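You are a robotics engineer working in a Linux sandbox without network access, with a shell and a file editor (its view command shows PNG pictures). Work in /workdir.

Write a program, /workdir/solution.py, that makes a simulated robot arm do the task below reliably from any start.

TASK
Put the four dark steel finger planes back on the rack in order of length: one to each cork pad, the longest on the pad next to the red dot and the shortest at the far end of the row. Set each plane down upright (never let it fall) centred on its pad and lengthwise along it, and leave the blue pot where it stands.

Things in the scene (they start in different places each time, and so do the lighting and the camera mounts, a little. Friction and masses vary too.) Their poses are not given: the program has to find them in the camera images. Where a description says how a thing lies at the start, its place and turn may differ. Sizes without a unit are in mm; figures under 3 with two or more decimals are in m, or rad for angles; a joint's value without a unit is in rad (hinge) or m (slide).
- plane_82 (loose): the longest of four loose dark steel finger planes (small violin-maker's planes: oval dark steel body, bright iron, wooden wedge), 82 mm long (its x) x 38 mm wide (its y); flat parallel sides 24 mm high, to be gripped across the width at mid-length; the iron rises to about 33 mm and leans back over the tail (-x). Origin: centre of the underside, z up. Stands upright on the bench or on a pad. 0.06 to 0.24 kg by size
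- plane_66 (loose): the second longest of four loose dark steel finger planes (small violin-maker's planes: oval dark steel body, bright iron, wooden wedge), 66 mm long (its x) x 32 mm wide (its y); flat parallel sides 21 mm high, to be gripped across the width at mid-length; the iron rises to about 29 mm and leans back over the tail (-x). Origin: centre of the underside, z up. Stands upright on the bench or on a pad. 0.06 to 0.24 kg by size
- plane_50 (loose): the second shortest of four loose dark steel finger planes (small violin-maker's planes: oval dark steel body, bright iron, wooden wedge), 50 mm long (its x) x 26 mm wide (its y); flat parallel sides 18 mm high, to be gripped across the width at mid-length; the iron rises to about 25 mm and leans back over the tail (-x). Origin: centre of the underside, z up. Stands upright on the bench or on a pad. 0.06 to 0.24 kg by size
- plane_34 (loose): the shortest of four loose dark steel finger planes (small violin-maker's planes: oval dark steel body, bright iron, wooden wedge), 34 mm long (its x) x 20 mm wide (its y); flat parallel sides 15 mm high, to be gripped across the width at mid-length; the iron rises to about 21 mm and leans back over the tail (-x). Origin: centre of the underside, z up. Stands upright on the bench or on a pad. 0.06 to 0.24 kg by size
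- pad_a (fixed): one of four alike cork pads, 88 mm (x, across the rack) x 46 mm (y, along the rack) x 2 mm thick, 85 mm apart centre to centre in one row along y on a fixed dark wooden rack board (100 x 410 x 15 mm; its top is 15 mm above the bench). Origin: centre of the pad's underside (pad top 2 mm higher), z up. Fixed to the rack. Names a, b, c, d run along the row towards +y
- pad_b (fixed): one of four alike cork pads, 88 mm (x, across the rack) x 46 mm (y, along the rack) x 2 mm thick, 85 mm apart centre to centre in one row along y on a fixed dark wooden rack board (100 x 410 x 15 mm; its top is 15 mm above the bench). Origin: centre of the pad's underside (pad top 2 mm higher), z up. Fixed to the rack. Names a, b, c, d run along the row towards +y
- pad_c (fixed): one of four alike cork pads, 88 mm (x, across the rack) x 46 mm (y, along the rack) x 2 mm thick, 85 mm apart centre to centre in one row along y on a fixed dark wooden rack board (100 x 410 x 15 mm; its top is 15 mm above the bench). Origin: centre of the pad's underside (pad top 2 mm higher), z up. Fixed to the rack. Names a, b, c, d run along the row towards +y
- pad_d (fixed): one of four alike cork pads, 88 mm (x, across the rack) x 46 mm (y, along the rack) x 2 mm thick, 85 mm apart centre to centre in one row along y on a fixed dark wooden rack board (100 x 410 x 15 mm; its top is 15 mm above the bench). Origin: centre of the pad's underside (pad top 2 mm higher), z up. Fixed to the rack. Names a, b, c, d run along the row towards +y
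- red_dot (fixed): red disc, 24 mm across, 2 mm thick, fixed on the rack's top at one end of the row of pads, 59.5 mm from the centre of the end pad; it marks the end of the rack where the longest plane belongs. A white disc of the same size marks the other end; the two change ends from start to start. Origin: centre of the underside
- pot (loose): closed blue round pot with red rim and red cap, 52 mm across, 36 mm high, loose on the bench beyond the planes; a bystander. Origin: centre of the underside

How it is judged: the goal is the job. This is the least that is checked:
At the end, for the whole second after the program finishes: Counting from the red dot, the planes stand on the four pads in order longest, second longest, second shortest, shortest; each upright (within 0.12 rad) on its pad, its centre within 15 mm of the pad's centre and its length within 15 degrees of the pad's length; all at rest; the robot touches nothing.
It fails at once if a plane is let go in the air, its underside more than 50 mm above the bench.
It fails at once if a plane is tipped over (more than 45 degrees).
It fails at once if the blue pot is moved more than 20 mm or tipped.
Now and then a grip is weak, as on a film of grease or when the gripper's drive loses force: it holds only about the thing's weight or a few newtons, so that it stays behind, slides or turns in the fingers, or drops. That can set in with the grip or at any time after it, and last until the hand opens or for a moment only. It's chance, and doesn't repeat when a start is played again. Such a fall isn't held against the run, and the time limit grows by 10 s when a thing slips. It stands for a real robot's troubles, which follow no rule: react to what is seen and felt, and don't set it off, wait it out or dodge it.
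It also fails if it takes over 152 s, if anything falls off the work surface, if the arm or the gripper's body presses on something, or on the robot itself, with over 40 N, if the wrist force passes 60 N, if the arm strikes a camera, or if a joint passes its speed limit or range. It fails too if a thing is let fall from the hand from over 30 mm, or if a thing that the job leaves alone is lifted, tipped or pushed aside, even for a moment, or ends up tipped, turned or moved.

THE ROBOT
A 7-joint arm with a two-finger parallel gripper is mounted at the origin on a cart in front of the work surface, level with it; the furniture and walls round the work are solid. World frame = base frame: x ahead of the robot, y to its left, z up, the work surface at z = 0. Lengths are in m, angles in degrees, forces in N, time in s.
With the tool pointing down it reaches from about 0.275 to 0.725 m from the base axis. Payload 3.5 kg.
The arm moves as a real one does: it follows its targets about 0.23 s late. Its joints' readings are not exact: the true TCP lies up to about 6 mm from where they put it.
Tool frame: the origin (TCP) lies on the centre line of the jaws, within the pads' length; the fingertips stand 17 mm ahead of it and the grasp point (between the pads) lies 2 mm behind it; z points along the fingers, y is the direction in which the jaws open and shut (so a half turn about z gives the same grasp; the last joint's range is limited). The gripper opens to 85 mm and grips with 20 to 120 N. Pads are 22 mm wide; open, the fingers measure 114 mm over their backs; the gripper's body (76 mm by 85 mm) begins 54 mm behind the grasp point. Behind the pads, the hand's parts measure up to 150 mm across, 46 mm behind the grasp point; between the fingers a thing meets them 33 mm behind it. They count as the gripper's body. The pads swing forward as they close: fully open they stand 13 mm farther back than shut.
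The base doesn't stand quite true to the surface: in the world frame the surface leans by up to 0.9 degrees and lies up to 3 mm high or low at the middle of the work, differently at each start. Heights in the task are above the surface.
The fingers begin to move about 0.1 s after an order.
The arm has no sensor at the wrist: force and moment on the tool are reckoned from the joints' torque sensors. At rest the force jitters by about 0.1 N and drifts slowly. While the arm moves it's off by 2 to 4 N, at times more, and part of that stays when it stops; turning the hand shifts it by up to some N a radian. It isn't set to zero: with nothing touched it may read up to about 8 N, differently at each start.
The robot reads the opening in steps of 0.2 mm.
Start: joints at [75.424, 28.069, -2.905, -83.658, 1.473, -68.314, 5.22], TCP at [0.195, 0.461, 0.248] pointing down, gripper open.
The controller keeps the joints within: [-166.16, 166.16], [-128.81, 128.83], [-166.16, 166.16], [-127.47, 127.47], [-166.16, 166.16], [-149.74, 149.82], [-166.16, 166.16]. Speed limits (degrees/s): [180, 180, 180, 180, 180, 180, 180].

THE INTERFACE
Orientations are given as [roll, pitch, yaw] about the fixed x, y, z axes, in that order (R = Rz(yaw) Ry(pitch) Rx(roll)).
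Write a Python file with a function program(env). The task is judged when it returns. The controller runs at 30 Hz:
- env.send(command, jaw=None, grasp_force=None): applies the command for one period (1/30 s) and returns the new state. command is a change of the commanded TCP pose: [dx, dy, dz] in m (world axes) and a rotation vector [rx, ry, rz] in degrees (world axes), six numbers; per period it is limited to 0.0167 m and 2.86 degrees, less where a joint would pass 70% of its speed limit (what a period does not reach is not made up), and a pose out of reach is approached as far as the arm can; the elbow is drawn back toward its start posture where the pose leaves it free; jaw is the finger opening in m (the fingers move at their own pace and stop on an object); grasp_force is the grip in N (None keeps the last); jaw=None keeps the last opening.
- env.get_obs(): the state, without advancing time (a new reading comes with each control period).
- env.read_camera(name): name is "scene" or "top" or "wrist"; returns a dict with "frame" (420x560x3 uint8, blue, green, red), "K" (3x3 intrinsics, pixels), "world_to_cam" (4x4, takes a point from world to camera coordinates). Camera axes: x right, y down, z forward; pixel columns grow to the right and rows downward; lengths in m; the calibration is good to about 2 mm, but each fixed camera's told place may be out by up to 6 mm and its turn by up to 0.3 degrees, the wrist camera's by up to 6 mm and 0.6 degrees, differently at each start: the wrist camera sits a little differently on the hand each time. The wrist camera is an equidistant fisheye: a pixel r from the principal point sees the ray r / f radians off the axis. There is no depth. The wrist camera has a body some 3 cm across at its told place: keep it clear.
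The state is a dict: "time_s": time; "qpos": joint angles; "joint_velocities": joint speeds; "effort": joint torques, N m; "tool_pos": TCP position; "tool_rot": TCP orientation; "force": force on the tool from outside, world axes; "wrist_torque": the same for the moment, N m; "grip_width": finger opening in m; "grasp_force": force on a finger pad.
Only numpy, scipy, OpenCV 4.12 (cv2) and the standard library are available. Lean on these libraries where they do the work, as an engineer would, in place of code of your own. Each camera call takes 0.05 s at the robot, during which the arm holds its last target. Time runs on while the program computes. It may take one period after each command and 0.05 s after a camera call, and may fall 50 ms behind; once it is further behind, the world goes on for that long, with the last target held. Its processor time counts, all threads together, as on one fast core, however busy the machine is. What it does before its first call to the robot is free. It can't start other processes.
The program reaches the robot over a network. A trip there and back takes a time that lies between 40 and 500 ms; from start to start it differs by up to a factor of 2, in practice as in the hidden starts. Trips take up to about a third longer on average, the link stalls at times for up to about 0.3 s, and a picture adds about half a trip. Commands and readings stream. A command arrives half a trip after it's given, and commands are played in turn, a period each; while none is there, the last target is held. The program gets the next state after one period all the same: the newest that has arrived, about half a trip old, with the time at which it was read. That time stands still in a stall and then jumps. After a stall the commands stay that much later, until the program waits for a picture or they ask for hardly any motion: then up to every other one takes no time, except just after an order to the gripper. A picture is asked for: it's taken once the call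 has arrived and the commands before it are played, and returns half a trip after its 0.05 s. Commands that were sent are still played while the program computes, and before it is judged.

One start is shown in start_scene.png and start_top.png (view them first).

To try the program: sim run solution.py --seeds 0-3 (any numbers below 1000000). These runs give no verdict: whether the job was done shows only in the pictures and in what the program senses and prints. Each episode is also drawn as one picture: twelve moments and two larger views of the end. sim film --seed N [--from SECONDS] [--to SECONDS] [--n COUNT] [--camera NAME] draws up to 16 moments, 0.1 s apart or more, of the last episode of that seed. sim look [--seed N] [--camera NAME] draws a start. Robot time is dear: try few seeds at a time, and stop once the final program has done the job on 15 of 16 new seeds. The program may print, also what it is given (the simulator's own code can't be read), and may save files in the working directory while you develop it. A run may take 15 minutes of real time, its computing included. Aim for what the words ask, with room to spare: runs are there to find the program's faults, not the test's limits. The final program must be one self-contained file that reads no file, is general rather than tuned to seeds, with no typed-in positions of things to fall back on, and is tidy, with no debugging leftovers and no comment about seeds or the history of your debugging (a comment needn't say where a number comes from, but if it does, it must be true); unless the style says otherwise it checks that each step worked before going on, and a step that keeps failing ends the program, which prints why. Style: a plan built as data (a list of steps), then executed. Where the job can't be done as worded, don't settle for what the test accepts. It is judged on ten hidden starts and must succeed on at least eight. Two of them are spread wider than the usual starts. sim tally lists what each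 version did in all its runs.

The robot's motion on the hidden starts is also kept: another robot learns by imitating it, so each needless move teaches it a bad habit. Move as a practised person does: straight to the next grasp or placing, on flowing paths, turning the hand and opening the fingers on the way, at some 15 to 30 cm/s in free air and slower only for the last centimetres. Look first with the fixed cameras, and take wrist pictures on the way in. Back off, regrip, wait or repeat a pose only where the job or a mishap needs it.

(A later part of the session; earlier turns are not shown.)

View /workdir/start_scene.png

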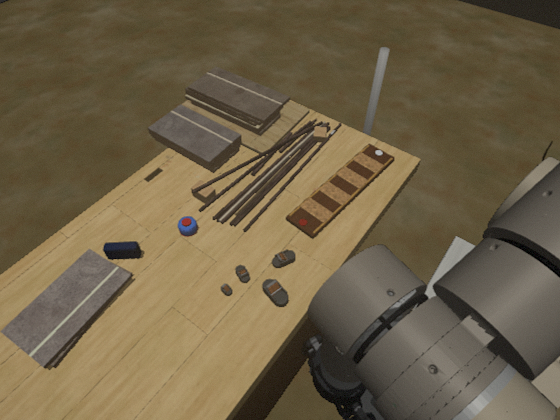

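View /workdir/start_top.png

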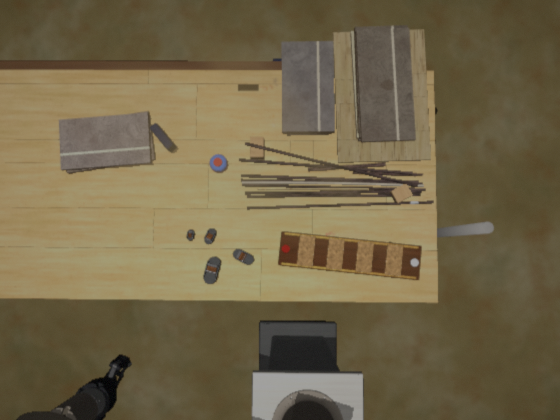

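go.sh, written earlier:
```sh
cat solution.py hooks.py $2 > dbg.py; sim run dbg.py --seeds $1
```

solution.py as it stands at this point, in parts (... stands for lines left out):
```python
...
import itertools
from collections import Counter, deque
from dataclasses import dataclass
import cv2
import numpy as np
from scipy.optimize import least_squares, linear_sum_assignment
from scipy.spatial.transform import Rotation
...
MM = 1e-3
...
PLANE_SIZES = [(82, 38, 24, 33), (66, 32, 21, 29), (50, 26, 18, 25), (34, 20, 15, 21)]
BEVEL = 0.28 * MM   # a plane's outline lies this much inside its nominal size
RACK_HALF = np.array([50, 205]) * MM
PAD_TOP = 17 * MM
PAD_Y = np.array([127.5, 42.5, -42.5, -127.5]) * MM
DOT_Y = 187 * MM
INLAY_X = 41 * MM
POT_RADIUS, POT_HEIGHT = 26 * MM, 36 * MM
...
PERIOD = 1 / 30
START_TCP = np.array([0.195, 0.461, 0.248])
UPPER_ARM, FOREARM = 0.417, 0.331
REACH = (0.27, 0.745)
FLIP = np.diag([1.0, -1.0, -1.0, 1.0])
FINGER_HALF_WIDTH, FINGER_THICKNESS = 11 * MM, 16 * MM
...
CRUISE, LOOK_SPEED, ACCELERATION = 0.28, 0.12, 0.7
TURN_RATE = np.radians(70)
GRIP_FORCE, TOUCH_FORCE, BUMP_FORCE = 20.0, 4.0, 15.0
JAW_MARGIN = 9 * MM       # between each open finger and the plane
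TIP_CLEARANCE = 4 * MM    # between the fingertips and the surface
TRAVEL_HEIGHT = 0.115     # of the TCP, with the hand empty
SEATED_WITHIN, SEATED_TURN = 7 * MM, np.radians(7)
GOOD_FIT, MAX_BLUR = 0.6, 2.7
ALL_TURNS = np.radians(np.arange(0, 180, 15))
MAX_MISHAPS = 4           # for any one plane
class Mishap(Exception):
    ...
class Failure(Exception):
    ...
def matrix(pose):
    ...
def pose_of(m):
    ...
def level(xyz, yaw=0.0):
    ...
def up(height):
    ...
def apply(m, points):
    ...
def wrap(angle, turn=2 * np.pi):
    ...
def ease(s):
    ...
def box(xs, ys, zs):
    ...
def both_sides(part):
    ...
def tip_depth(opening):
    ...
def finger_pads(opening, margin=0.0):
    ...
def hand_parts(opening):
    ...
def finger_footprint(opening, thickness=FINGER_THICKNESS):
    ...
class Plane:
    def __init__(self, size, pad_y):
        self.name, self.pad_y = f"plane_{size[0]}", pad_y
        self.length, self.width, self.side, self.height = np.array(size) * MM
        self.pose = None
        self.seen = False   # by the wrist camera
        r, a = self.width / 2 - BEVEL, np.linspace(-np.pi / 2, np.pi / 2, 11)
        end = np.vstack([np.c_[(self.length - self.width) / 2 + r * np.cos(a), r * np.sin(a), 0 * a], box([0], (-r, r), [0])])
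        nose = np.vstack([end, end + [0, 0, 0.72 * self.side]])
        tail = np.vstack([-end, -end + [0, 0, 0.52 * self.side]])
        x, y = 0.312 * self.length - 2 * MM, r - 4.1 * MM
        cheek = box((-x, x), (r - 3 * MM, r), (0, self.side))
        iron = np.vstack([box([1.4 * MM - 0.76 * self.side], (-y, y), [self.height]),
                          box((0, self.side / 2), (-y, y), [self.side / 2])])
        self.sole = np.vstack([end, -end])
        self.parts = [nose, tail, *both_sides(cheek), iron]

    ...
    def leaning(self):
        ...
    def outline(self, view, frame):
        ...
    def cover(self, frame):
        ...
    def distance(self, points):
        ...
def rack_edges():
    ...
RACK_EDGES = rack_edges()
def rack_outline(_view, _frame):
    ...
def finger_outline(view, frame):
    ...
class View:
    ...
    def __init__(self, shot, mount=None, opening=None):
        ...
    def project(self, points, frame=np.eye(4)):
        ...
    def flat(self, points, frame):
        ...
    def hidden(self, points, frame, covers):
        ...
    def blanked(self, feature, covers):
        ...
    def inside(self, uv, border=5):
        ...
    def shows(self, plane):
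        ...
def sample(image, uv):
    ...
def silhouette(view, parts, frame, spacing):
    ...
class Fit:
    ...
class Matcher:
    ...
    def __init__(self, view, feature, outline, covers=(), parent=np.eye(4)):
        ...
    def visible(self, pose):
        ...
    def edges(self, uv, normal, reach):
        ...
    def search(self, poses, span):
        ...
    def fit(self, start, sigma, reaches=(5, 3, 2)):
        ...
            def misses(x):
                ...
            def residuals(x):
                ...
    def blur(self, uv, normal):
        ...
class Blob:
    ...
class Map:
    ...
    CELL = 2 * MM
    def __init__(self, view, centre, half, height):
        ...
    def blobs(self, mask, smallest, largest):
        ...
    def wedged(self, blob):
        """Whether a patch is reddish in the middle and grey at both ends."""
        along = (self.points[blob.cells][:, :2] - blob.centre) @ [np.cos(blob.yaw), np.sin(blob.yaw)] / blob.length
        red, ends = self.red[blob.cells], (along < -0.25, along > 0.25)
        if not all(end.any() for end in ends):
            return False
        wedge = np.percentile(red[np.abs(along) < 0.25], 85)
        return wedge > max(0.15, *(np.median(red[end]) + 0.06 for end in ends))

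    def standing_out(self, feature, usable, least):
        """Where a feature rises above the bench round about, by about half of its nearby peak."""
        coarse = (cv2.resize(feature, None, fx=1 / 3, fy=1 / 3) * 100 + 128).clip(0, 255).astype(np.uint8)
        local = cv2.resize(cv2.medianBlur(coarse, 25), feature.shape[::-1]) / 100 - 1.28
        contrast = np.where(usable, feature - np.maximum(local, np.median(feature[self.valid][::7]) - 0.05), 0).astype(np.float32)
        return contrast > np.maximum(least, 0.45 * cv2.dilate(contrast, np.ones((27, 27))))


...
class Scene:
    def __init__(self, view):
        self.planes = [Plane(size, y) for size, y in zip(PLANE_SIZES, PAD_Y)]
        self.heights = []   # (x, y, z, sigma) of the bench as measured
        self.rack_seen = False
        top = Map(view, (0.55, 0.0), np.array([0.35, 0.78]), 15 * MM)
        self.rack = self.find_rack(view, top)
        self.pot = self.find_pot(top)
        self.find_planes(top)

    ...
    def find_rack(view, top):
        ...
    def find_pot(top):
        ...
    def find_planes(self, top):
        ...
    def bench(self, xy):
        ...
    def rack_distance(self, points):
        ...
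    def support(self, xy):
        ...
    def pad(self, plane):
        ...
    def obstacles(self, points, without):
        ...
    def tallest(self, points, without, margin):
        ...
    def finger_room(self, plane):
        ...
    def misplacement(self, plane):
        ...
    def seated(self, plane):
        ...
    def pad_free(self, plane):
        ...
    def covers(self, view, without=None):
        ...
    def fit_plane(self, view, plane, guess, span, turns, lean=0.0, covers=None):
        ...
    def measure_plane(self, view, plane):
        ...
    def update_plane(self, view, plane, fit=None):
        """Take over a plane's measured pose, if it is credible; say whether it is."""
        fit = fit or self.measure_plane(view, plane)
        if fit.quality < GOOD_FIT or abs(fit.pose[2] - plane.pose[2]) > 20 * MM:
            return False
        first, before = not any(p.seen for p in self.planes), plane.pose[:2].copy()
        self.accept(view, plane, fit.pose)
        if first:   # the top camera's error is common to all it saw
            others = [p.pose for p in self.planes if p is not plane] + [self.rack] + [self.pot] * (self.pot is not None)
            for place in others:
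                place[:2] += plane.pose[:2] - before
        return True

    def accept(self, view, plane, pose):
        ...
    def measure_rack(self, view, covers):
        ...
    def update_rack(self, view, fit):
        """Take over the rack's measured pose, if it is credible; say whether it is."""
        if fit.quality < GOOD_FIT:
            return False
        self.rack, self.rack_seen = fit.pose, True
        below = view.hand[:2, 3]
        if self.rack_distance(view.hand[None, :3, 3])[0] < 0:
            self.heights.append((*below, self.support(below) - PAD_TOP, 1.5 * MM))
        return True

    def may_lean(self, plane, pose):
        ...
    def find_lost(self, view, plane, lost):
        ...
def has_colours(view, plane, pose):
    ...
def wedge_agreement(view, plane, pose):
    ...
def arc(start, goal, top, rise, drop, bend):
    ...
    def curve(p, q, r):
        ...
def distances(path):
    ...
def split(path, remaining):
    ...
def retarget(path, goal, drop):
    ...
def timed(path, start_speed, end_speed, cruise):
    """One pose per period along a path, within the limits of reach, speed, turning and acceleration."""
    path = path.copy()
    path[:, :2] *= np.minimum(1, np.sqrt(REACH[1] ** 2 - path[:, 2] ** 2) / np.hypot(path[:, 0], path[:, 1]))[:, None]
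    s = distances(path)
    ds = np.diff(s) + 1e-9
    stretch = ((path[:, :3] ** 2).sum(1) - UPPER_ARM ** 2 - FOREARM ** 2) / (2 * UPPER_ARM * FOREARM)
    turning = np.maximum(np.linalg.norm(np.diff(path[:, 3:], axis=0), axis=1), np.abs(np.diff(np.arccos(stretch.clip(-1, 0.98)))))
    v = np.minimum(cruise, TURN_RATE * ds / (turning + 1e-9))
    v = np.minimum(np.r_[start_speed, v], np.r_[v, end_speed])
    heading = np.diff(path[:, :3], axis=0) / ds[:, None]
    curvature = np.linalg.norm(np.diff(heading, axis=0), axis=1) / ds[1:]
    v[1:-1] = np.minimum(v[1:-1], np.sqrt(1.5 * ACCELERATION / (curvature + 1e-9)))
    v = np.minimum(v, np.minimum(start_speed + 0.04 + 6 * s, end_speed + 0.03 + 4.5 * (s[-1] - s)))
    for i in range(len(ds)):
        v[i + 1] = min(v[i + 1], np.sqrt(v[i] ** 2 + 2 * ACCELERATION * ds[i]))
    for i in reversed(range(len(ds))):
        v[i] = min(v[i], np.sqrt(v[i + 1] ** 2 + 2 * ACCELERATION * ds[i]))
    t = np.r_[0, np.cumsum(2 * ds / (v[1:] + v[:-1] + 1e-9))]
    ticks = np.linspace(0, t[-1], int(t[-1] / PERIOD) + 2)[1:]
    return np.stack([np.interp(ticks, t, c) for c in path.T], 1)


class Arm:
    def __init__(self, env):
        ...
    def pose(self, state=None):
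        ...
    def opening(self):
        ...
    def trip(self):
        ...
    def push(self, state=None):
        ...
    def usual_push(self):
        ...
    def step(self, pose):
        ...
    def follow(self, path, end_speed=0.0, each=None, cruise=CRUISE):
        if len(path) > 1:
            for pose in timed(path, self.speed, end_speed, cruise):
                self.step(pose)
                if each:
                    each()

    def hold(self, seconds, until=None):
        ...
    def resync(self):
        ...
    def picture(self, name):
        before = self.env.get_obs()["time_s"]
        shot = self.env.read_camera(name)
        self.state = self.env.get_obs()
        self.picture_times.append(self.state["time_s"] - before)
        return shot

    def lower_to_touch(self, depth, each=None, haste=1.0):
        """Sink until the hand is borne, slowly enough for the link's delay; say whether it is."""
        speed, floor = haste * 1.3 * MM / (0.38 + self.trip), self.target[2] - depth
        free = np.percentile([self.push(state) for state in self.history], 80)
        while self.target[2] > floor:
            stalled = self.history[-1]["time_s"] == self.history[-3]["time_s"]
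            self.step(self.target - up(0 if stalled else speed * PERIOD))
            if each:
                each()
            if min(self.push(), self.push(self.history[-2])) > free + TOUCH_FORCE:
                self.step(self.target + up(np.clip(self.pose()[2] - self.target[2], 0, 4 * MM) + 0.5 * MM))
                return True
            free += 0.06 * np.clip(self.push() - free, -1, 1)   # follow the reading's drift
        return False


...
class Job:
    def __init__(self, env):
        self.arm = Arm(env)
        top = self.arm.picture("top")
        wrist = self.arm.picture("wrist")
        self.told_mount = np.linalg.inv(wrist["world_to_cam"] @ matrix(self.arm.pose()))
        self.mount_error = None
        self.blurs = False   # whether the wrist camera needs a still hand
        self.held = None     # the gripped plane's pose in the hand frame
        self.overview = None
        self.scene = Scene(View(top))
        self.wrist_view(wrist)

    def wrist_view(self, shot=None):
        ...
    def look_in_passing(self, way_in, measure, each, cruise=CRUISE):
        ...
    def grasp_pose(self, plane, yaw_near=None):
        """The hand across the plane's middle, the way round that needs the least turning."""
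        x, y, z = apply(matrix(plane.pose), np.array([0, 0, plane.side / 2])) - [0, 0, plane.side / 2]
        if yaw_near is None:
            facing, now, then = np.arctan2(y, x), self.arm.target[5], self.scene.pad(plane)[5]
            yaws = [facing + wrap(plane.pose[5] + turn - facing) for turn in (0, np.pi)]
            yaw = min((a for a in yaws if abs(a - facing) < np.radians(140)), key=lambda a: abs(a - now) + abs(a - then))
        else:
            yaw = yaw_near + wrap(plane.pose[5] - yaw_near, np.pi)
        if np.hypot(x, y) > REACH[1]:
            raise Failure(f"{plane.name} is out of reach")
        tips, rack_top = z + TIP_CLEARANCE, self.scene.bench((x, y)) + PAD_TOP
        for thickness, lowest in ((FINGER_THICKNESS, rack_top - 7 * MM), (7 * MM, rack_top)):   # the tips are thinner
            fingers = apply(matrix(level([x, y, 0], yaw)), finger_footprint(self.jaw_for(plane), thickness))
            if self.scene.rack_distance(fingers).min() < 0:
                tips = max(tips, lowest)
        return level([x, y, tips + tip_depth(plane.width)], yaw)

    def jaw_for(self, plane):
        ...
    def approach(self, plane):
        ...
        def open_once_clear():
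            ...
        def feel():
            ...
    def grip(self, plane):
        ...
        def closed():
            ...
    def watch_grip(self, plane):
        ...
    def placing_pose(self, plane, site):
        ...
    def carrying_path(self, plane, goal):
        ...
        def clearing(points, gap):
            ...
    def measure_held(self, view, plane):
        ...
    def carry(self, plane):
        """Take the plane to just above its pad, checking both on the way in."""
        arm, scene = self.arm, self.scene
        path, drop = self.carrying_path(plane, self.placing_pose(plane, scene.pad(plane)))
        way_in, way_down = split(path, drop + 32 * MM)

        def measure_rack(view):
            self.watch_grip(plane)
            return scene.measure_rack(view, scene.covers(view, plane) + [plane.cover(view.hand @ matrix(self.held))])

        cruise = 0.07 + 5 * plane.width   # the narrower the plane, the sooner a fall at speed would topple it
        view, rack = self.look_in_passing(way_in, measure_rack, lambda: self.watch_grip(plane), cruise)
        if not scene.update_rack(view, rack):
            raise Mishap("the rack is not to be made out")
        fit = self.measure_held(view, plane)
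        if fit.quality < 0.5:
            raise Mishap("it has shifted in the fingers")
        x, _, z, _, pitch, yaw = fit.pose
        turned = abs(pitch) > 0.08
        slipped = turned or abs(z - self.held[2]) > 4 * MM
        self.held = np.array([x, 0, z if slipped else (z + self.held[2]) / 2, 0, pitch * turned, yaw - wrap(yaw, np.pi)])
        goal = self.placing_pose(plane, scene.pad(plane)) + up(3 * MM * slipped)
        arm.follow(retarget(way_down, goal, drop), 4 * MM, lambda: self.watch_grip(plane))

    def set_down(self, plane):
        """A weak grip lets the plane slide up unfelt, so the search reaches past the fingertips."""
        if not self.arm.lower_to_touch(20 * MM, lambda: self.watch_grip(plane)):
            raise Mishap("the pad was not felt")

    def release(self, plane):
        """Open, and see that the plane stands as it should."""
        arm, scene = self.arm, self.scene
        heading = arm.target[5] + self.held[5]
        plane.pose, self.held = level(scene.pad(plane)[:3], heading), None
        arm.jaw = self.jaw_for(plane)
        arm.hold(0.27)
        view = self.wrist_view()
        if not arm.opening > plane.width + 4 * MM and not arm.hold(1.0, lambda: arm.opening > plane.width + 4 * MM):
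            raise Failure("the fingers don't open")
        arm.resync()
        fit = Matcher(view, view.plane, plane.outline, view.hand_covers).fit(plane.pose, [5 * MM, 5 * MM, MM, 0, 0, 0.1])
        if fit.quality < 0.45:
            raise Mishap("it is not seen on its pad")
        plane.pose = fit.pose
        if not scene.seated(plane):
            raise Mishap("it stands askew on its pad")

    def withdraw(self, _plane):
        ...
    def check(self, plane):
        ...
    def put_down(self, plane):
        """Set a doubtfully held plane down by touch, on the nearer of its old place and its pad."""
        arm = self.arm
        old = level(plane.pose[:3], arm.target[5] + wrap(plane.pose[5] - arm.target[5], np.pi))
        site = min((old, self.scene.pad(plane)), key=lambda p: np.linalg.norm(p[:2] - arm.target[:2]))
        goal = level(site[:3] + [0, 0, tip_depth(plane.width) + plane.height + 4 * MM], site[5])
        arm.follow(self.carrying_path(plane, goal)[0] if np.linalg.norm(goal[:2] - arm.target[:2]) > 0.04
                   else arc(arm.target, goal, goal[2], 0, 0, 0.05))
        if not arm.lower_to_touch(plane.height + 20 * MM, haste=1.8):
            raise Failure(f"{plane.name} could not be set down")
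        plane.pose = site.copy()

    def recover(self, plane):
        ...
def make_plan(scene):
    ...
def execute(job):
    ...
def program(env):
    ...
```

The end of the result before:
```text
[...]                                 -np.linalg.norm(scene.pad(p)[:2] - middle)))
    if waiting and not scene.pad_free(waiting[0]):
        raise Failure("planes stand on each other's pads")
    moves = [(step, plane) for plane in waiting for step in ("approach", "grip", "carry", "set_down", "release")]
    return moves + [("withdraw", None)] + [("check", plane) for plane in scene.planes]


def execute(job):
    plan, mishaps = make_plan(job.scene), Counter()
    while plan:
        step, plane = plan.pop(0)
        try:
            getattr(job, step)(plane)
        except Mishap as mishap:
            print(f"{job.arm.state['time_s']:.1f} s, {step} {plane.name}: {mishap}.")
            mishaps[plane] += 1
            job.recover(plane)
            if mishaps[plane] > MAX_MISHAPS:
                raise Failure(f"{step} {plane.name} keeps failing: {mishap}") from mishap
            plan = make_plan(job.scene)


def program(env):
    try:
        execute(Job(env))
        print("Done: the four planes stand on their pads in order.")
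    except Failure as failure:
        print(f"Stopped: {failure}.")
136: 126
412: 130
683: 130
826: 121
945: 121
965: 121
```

```bash
cd /workdir; python3 - <<'E'
s=open('solution.py').read()
def rep(a,b,n=1):
    global s
    assert s.count(a)>=1,a
    s=s.replace(a,b)
rep('''        if len(path) > 1:
            for pose in timed(path, self.speed, end_speed, cruise):
                self.step(pose)
                if each:
                    each()
''','''        """Follow a path; each is called every period and cuts it short by returning True."""
        if len(path) > 1:
            for pose in timed(path, self.speed, end_speed, cruise):
                self.step(pose)
                if each and each():
                    return
''')
rep("def lower_to_touch(self, depth, each=None, haste=1.0):","def lower_to_touch(self, depth, free, each=None, haste=1.0):")
rep('''say whether it is."""
        speed, floor''','''say whether it is.

        free is the upward force that was read a moment ago with nothing touched.
        """
        speed, floor''')
rep("free = np.percentile([self.push(state) for state in self.history], 80)","free = min(free + 4, np.percentile([self.push(state) for state in self.history], 80))")
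rep("self.step(self.target + up(np.clip(self.pose()[2] - self.target[2], 0, 4 * MM) + 0.5 * MM))","self.step(self.target + up(np.clip(self.pose()[2] - self.target[2], 0, 15 * MM) + 0.5 * MM))")
rep("        arm.follow(retarget(way_down, goal, drop), 4 * MM, lambda: self.watch_grip(plane))\n",'''        self.free_push = arm.usual_push()

        def landed_early():
            self.watch_grip(plane)
            return arm.push() > self.free_push + BUMP_FORCE

        arm.follow(retarget(way_down, goal, drop), 4 * MM, landed_early)
''')
rep("lower_to_touch(20 * MM, lambda","lower_to_touch(20 * MM, self.free_push, lambda")
rep("plane.height + 20 * MM, haste","plane.height + 20 * MM, arm.usual_push(), haste")
rep("        self.overview = None\n","        self.free_push = 0.0\n        self.overview = None\n")
rep("self.blurs = False   # whether","self.blurs = False     # whether");rep("self.held = None     # the","self.held = None       # the")
rep("self.free_push = 0.0\n","self.free_push = 0.0   # the upward force read just before a placing\n");rep("self.overview = None\n","self.overview = None   # the last picture of the whole rack\n")
rep("        end = np.vstack([np.c_[(self.length - self.width) / 2 + r * np.cos(a), r * np.sin(a), 0 * a], box([0], (-r, r), [0])])","        rim = np.c_[(self.length - self.width) / 2 + r * np.cos(a), r * np.sin(a), 0 * a]\n        end = np.vstack([rim, box([0], (-r, r), [0])])")
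rep("        contrast = np.where(usable, feature - np.maximum(local, np.median(feature[self.valid][::7]) - 0.05), 0).astype(np.float32)","        bench = np.maximum(local, np.median(feature[self.valid][::7]) - 0.05)\n        contrast = np.where(usable, feature - bench, 0).astype(np.float32)")
rep("    turning = np.maximum(np.linalg.norm(np.diff(path[:, 3:], axis=0), axis=1), np.abs(np.diff(np.arccos(stretch.clip(-1, 0.98)))))","    elbow = np.arccos(stretch.clip(-1, 0.98))\n    turning = np.maximum(np.linalg.norm(np.diff(path[:, 3:], axis=0), axis=1), np.abs(np.diff(elbow)))")
rep("            yaw = min((a for a in yaws if abs(a - facing) < np.radians(140)), key=lambda a: abs(a - now) + abs(a - then))","            within_range = [a for a in yaws if abs(a - facing) < np.radians(140)]\n            yaw = min(within_range, key=lambda a: abs(a - now) + abs(a - then))")
rep("        self.held = np.array([x, 0, z if slipped else (z + self.held[2]) / 2, 0, pitch * turned, yaw - wrap(yaw, np.pi)])","        z = z if slipped else (z + self.held[2]) / 2\n        self.held = np.array([x, 0, z, 0, pitch * turned, yaw - wrap(yaw, np.pi)])")
rep("        fit = Matcher(view, view.plane, plane.outline, view.hand_covers).fit(plane.pose, [5 * MM, 5 * MM, MM, 0, 0, 0.1])","        matcher = Matcher(view, view.plane, plane.outline, view.hand_covers)\n        fit = matcher.fit(plane.pose, [5 * MM, 5 * MM, MM, 0, 0, 0.1])")
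rep("np.array([0.35, 0.78]), 15 * MM)","np.array([0.35, 0.78]), 15 * MM)   # all that the arm reaches ahead of it")
rep("Whether a patch is reddish in the middle and grey at both ends.","Whether a patch is redder in the middle than at both ends.")
open('solution.py','w').write(s)
E
awk 'length>120{print FNR": "length}' solution.py; cp solution.py v1.py; sh go.sh 300-303 | grep -v -E '^       (fit|rack)'
```

```text
seed 300: ran (35.75 s, 0.4 s of it while the program computed)
  peaks (forces smoothed over 0.04 s; joint_speed as a share of its limit): {'wrist_N': 26.55, 'joint_speed': 0.25}
  printed:
    start 0.3 trip 0.05 mount [-2.8 -3.2  2.3] read [193.6 461.1 248.1]
    3.8 grip plane_82 37.5 held [  -0.3    0.   -21.5    0.    -0.1 -180. ] err [ 0.5 -0.   1.7 -0. ] dFz 7.0
       held [  -1.1    0.2  -24.     0.     0.5 -179.7] 0.86 0.57 2.0
    7.1 touch-pred -0.9 steps 19
    7.5 released [   0.7   -0.7   -0.9 -179.7] peak dFz 14.4
    11.1 grip plane_66 31.5 held [ -0.2   0.  -21.9   0.    0.1  -0. ] err [ 0.3  0.1  1.5 -0.1] dFz 10.0
       held [ -0.3   0.2 -21.5   0.   -1.4  -0. ] 0.94 0.66 2.1
    14.6 touch-pred -1.2 steps 30
    15.1 released [-0.6 -0.8 -1.2  0.5] peak dFz 13.4
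    18.7 grip plane_50 25.4 held [   0.1    0.   -22.4    0.    -0.1 -180. ] err [ 0.1 -0.3  1.6 -0. ] dFz 6.7
       held [  1.1  -0.3 -19.5   0.    1.6   0.6] 0.87 0.69 2.5
    24.0 touch-pred -4.6 steps 73
    24.6 released [-0.  -1.4  1.   0.3] peak dFz 13.6
    28.1 grip plane_34 19.3 held [  0.2   0.  -22.9   0.    0.1   0. ] err [-0.2  0.6  1.7  0. ] dFz 7.7
       held [ -1.5   0.3 -25.5   0.   -0.6   0.4] 0.95 0.76 2.1
    32.3 touch-pred -2.1 steps 38
    32.8 released [ 1.  -0.7 -1.1  1.1] peak dFz 13.0
    34.3 final [array([1. , 0.2]), array([0.4, 1.5]), array([0.9, 0. ]), array([1.2, 1.3])]
    Done: the four planes stand on their pads in order.
    data/r879312.pkl
seed 301: ran (33.92 s, 0.39 s of it while the program computed)
  peaks (forces smoothed over 0.04 s; joint_speed as a share of its limit): {'wrist_N': 29.81, 'joint_speed': 0.19}
  printed:
    start 0.3 trip 0.08 mount [-3.2  0.9  1.1] read [192.3 457.5 242.2]
    3.9 grip plane_82 37.5 held [ -0.1   0.  -21.7   0.    0.1   0. ] err [ 0.4 -0.1  1.9 -0.1] dFz -1.6
       held [ -1.1   0.3 -23.6   0.    0.4   0.5] 0.89 0.56 2.1
    7.5 touch-pred 0.1 steps 18
    7.9 released [ 0.6 -0.4  0.   0.2] peak dFz 28.5
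    11.5 grip plane_66 31.5 held [   0.2    0.   -21.9    0.    -0.  -180. ] err [ 0.3 -0.2  1.5 -0.1] dFz 16.8
       held [  -0.     0.2  -23.1    0.     0.8 -179.7] 0.91 0.71 1.7
    14.5 touch-pred 0.2 steps 15
    14.9 released [   0.2   -0.1   -0.3 -179.6] peak dFz 28.6
    18.6 grip plane_50 25.4 held [   0.1    0.   -22.4    0.    -0.1 -180. ] err [ 0.2 -0.3  1.6 -0. ] dFz 5.3
       held [  -0.4    0.4  -23.5    0.     1.6 -180.1] 1.0 0.73 2.3
    22.2 touch-pred 0.1 steps 22
    22.8 released [   0.1   -0.2   -0.2 -179.2] peak dFz 30.0
    26.6 grip plane_34 19.3 held [ -0.    0.  -22.5   0.    0.1  -0. ] err [ 0.   0.   1.3 -0.1] dFz -2.8
       held [ -0.8   0.3 -23.3   0.    1.1 179.4] 0.87 0.61 2.4
    30.3 touch-pred 0.5 steps 16
    30.8 released [  0.2   0.1   0.9 180.5] peak dFz 21.9
    32.5 final [array([1.4, 0.1]), array([1. , 0.4]), array([0.7, 0.4]), array([0.4, 0.2])]
    Done: the four planes stand on their pads in order.
    data/r891230.pkl
seed 302: ran (41.6 s, 0.4 s of it while the program computed)
  peaks (forces smoothed over 0.04 s; joint_speed as a share of its limit): {'wrist_N': 29.55, 'joint_speed': 0.41}
  printed:
    start 0.3 trip 0.06 mount [-6.3 -0.5  1.8] read [193.6 461.1 248.1]
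    3.8 grip plane_34 19.3 held [ -0.1   0.  -22.5   0.    0.   -0. ] err [ 0.1 -0.1  1.4 -0.1] dFz 27.4
       held [ -1.5   0.7 -25.4   0.   -1.3   0.8] 0.95 0.73 2.1
    10.4 touch-pred -7.0 steps 93
    10.8 released [ 0.7 -0.4 -1.6  1.6] peak dFz 11.5
    15.4 grip plane_50 25.4 held [  0.1   0.  -22.6   0.    0.1  -0. ] err [ 0.2 -0.2  1.8 -0.1] dFz 12.8
       held [ -0.1   0.3 -22.5   0.   -0.3   0.6] 0.93 0.6 1.9
    22.9 touch-pred -5.9 steps 94
    23.5 released [ 0.4 -1.1 -1.   1. ] peak dFz 10.6
    27.4 grip plane_66 31.5 held [ -0.3   0.  -21.5   0.    0.   -0. ] err [ 0.1 -0.3  1.2 -0.1] dFz 12.0
       held [ -0.1   0.2 -21.2   0.   -0.7  -0.1] 1.0 0.72 1.3
    31.3 touch-pred -0.5 steps 22
    31.8 released [-0.2 -0.5 -1.2  0.4] peak dFz 15.2
    35.1 grip plane_82 37.5 held [  -0.3    0.   -21.5    0.    -0.  -180. ] err [ 0.4  0.   1.7 -0. ] dFz 11.8
       held [  -0.7    0.3  -21.9    0.     0.6 -180.2] 0.91 0.62 1.8
    38.1 touch-pred -0.5 steps 22
    38.6 released [  -0.2   -0.4   -1.2 -179.8] peak dFz 17.0
    40.1 final [array([0.5, 0.3]), array([0.5, 0.3]), array([1.3, 0.3]), array([1.3, 0.5])]
    Done: the four planes stand on their pads in order.
    data/r932353.pkl
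seed 303: ran (44.49 s, 0.39 s of it while the program computed)
  peaks (forces smoothed over 0.04 s; joint_speed as a share of its limit): {'wrist_N': 25.42, 'joint_speed': 0.48}
  printed:
    start 0.3 trip 0.07 mount [ 1.7 -3.3  1.9] read [193.5 461.1 248. ]
    3.9 grip plane_34 19.3 held [ -0.2   0.  -22.5   0.    0.    0. ] err [ 0.2 -0.1  1.4 -0.1] dFz 20.4
       held [ -1.9   0.5 -26.1   0.   -0.9   1. ] 0.92 0.71 2.1
    9.1 touch-pred -0.5 steps 23
    9.6 released [ 1.5 -0.4  0.4  0.5] peak dFz 15.5
    14.0 grip plane_50 25.4 held [ -0.2   0.  -22.5   0.    0.1   0. ] err [ 0.2 -0.2  1.7 -0.1] dFz 4.6
       held [ -1.1   0.2 -23.7   0.   -2.1  -0.8] 0.93 0.66 2.5
    18.6 touch-pred -0.9 steps 25
    19.2 released [-0.3 -0.1 -0.7  0.1] peak dFz 17.5
    23.9 grip plane_66 31.5 held [  -0.     0.   -22.     0.    -0.1 -180. ] err [-0.1  0.2  1.6 -0.1] dFz 6.8
    24.5 s, carry plane_66: it slipped from the fingers.
    26.2 recovered [420.4 465.1  -0.7   0.    0.  199.5]
    28.6 grip plane_66 31.5 held [  -0.2    0.   -22.     0.    -0.1 -180. ] err [ 0.1  0.1  1.6 -0.1] dFz 4.5
       held [  -0.8    0.2  -22.6    0.     0.4 -180.3] 0.92 0.67 2.0
    33.3 touch-pred -0.6 steps 24
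    33.8 released [  -0.     0.1   -1.2 -179.7] peak dFz 18.5
    37.5 grip plane_82 37.5 held [  -0.5    0.   -20.8    0.    -0.  -180. ] err [ 0.2 -0.5  1.1 -0. ] dFz 18.1
       held [ -2.2  -0.1 -22.6   0.    1.5  -0.3] 0.8 0.62 2.2
    40.9 touch-pred -0.6 steps 24
    41.5 released [ 0.5 -0.8  0.3  0.1] peak dFz 18.3
    43.0 final [array([1.2, 0.5]), array([0.7, 0.6]), array([0.5, 2.5]), array([1.1, 1. ])]
    Done: the four planes stand on their pads in order.
    data/r003223.pkl
seed 300 drawn, picture: /workdir/pics/film_19_300.png
seed 301 drawn, picture: /workdir/pics/film_19_301.png
seed 302 drawn, picture: /workdir/pics/film_19_302.png
seed 303 drawn, picture: /workdir/pics/film_19_303.png
4 run
```

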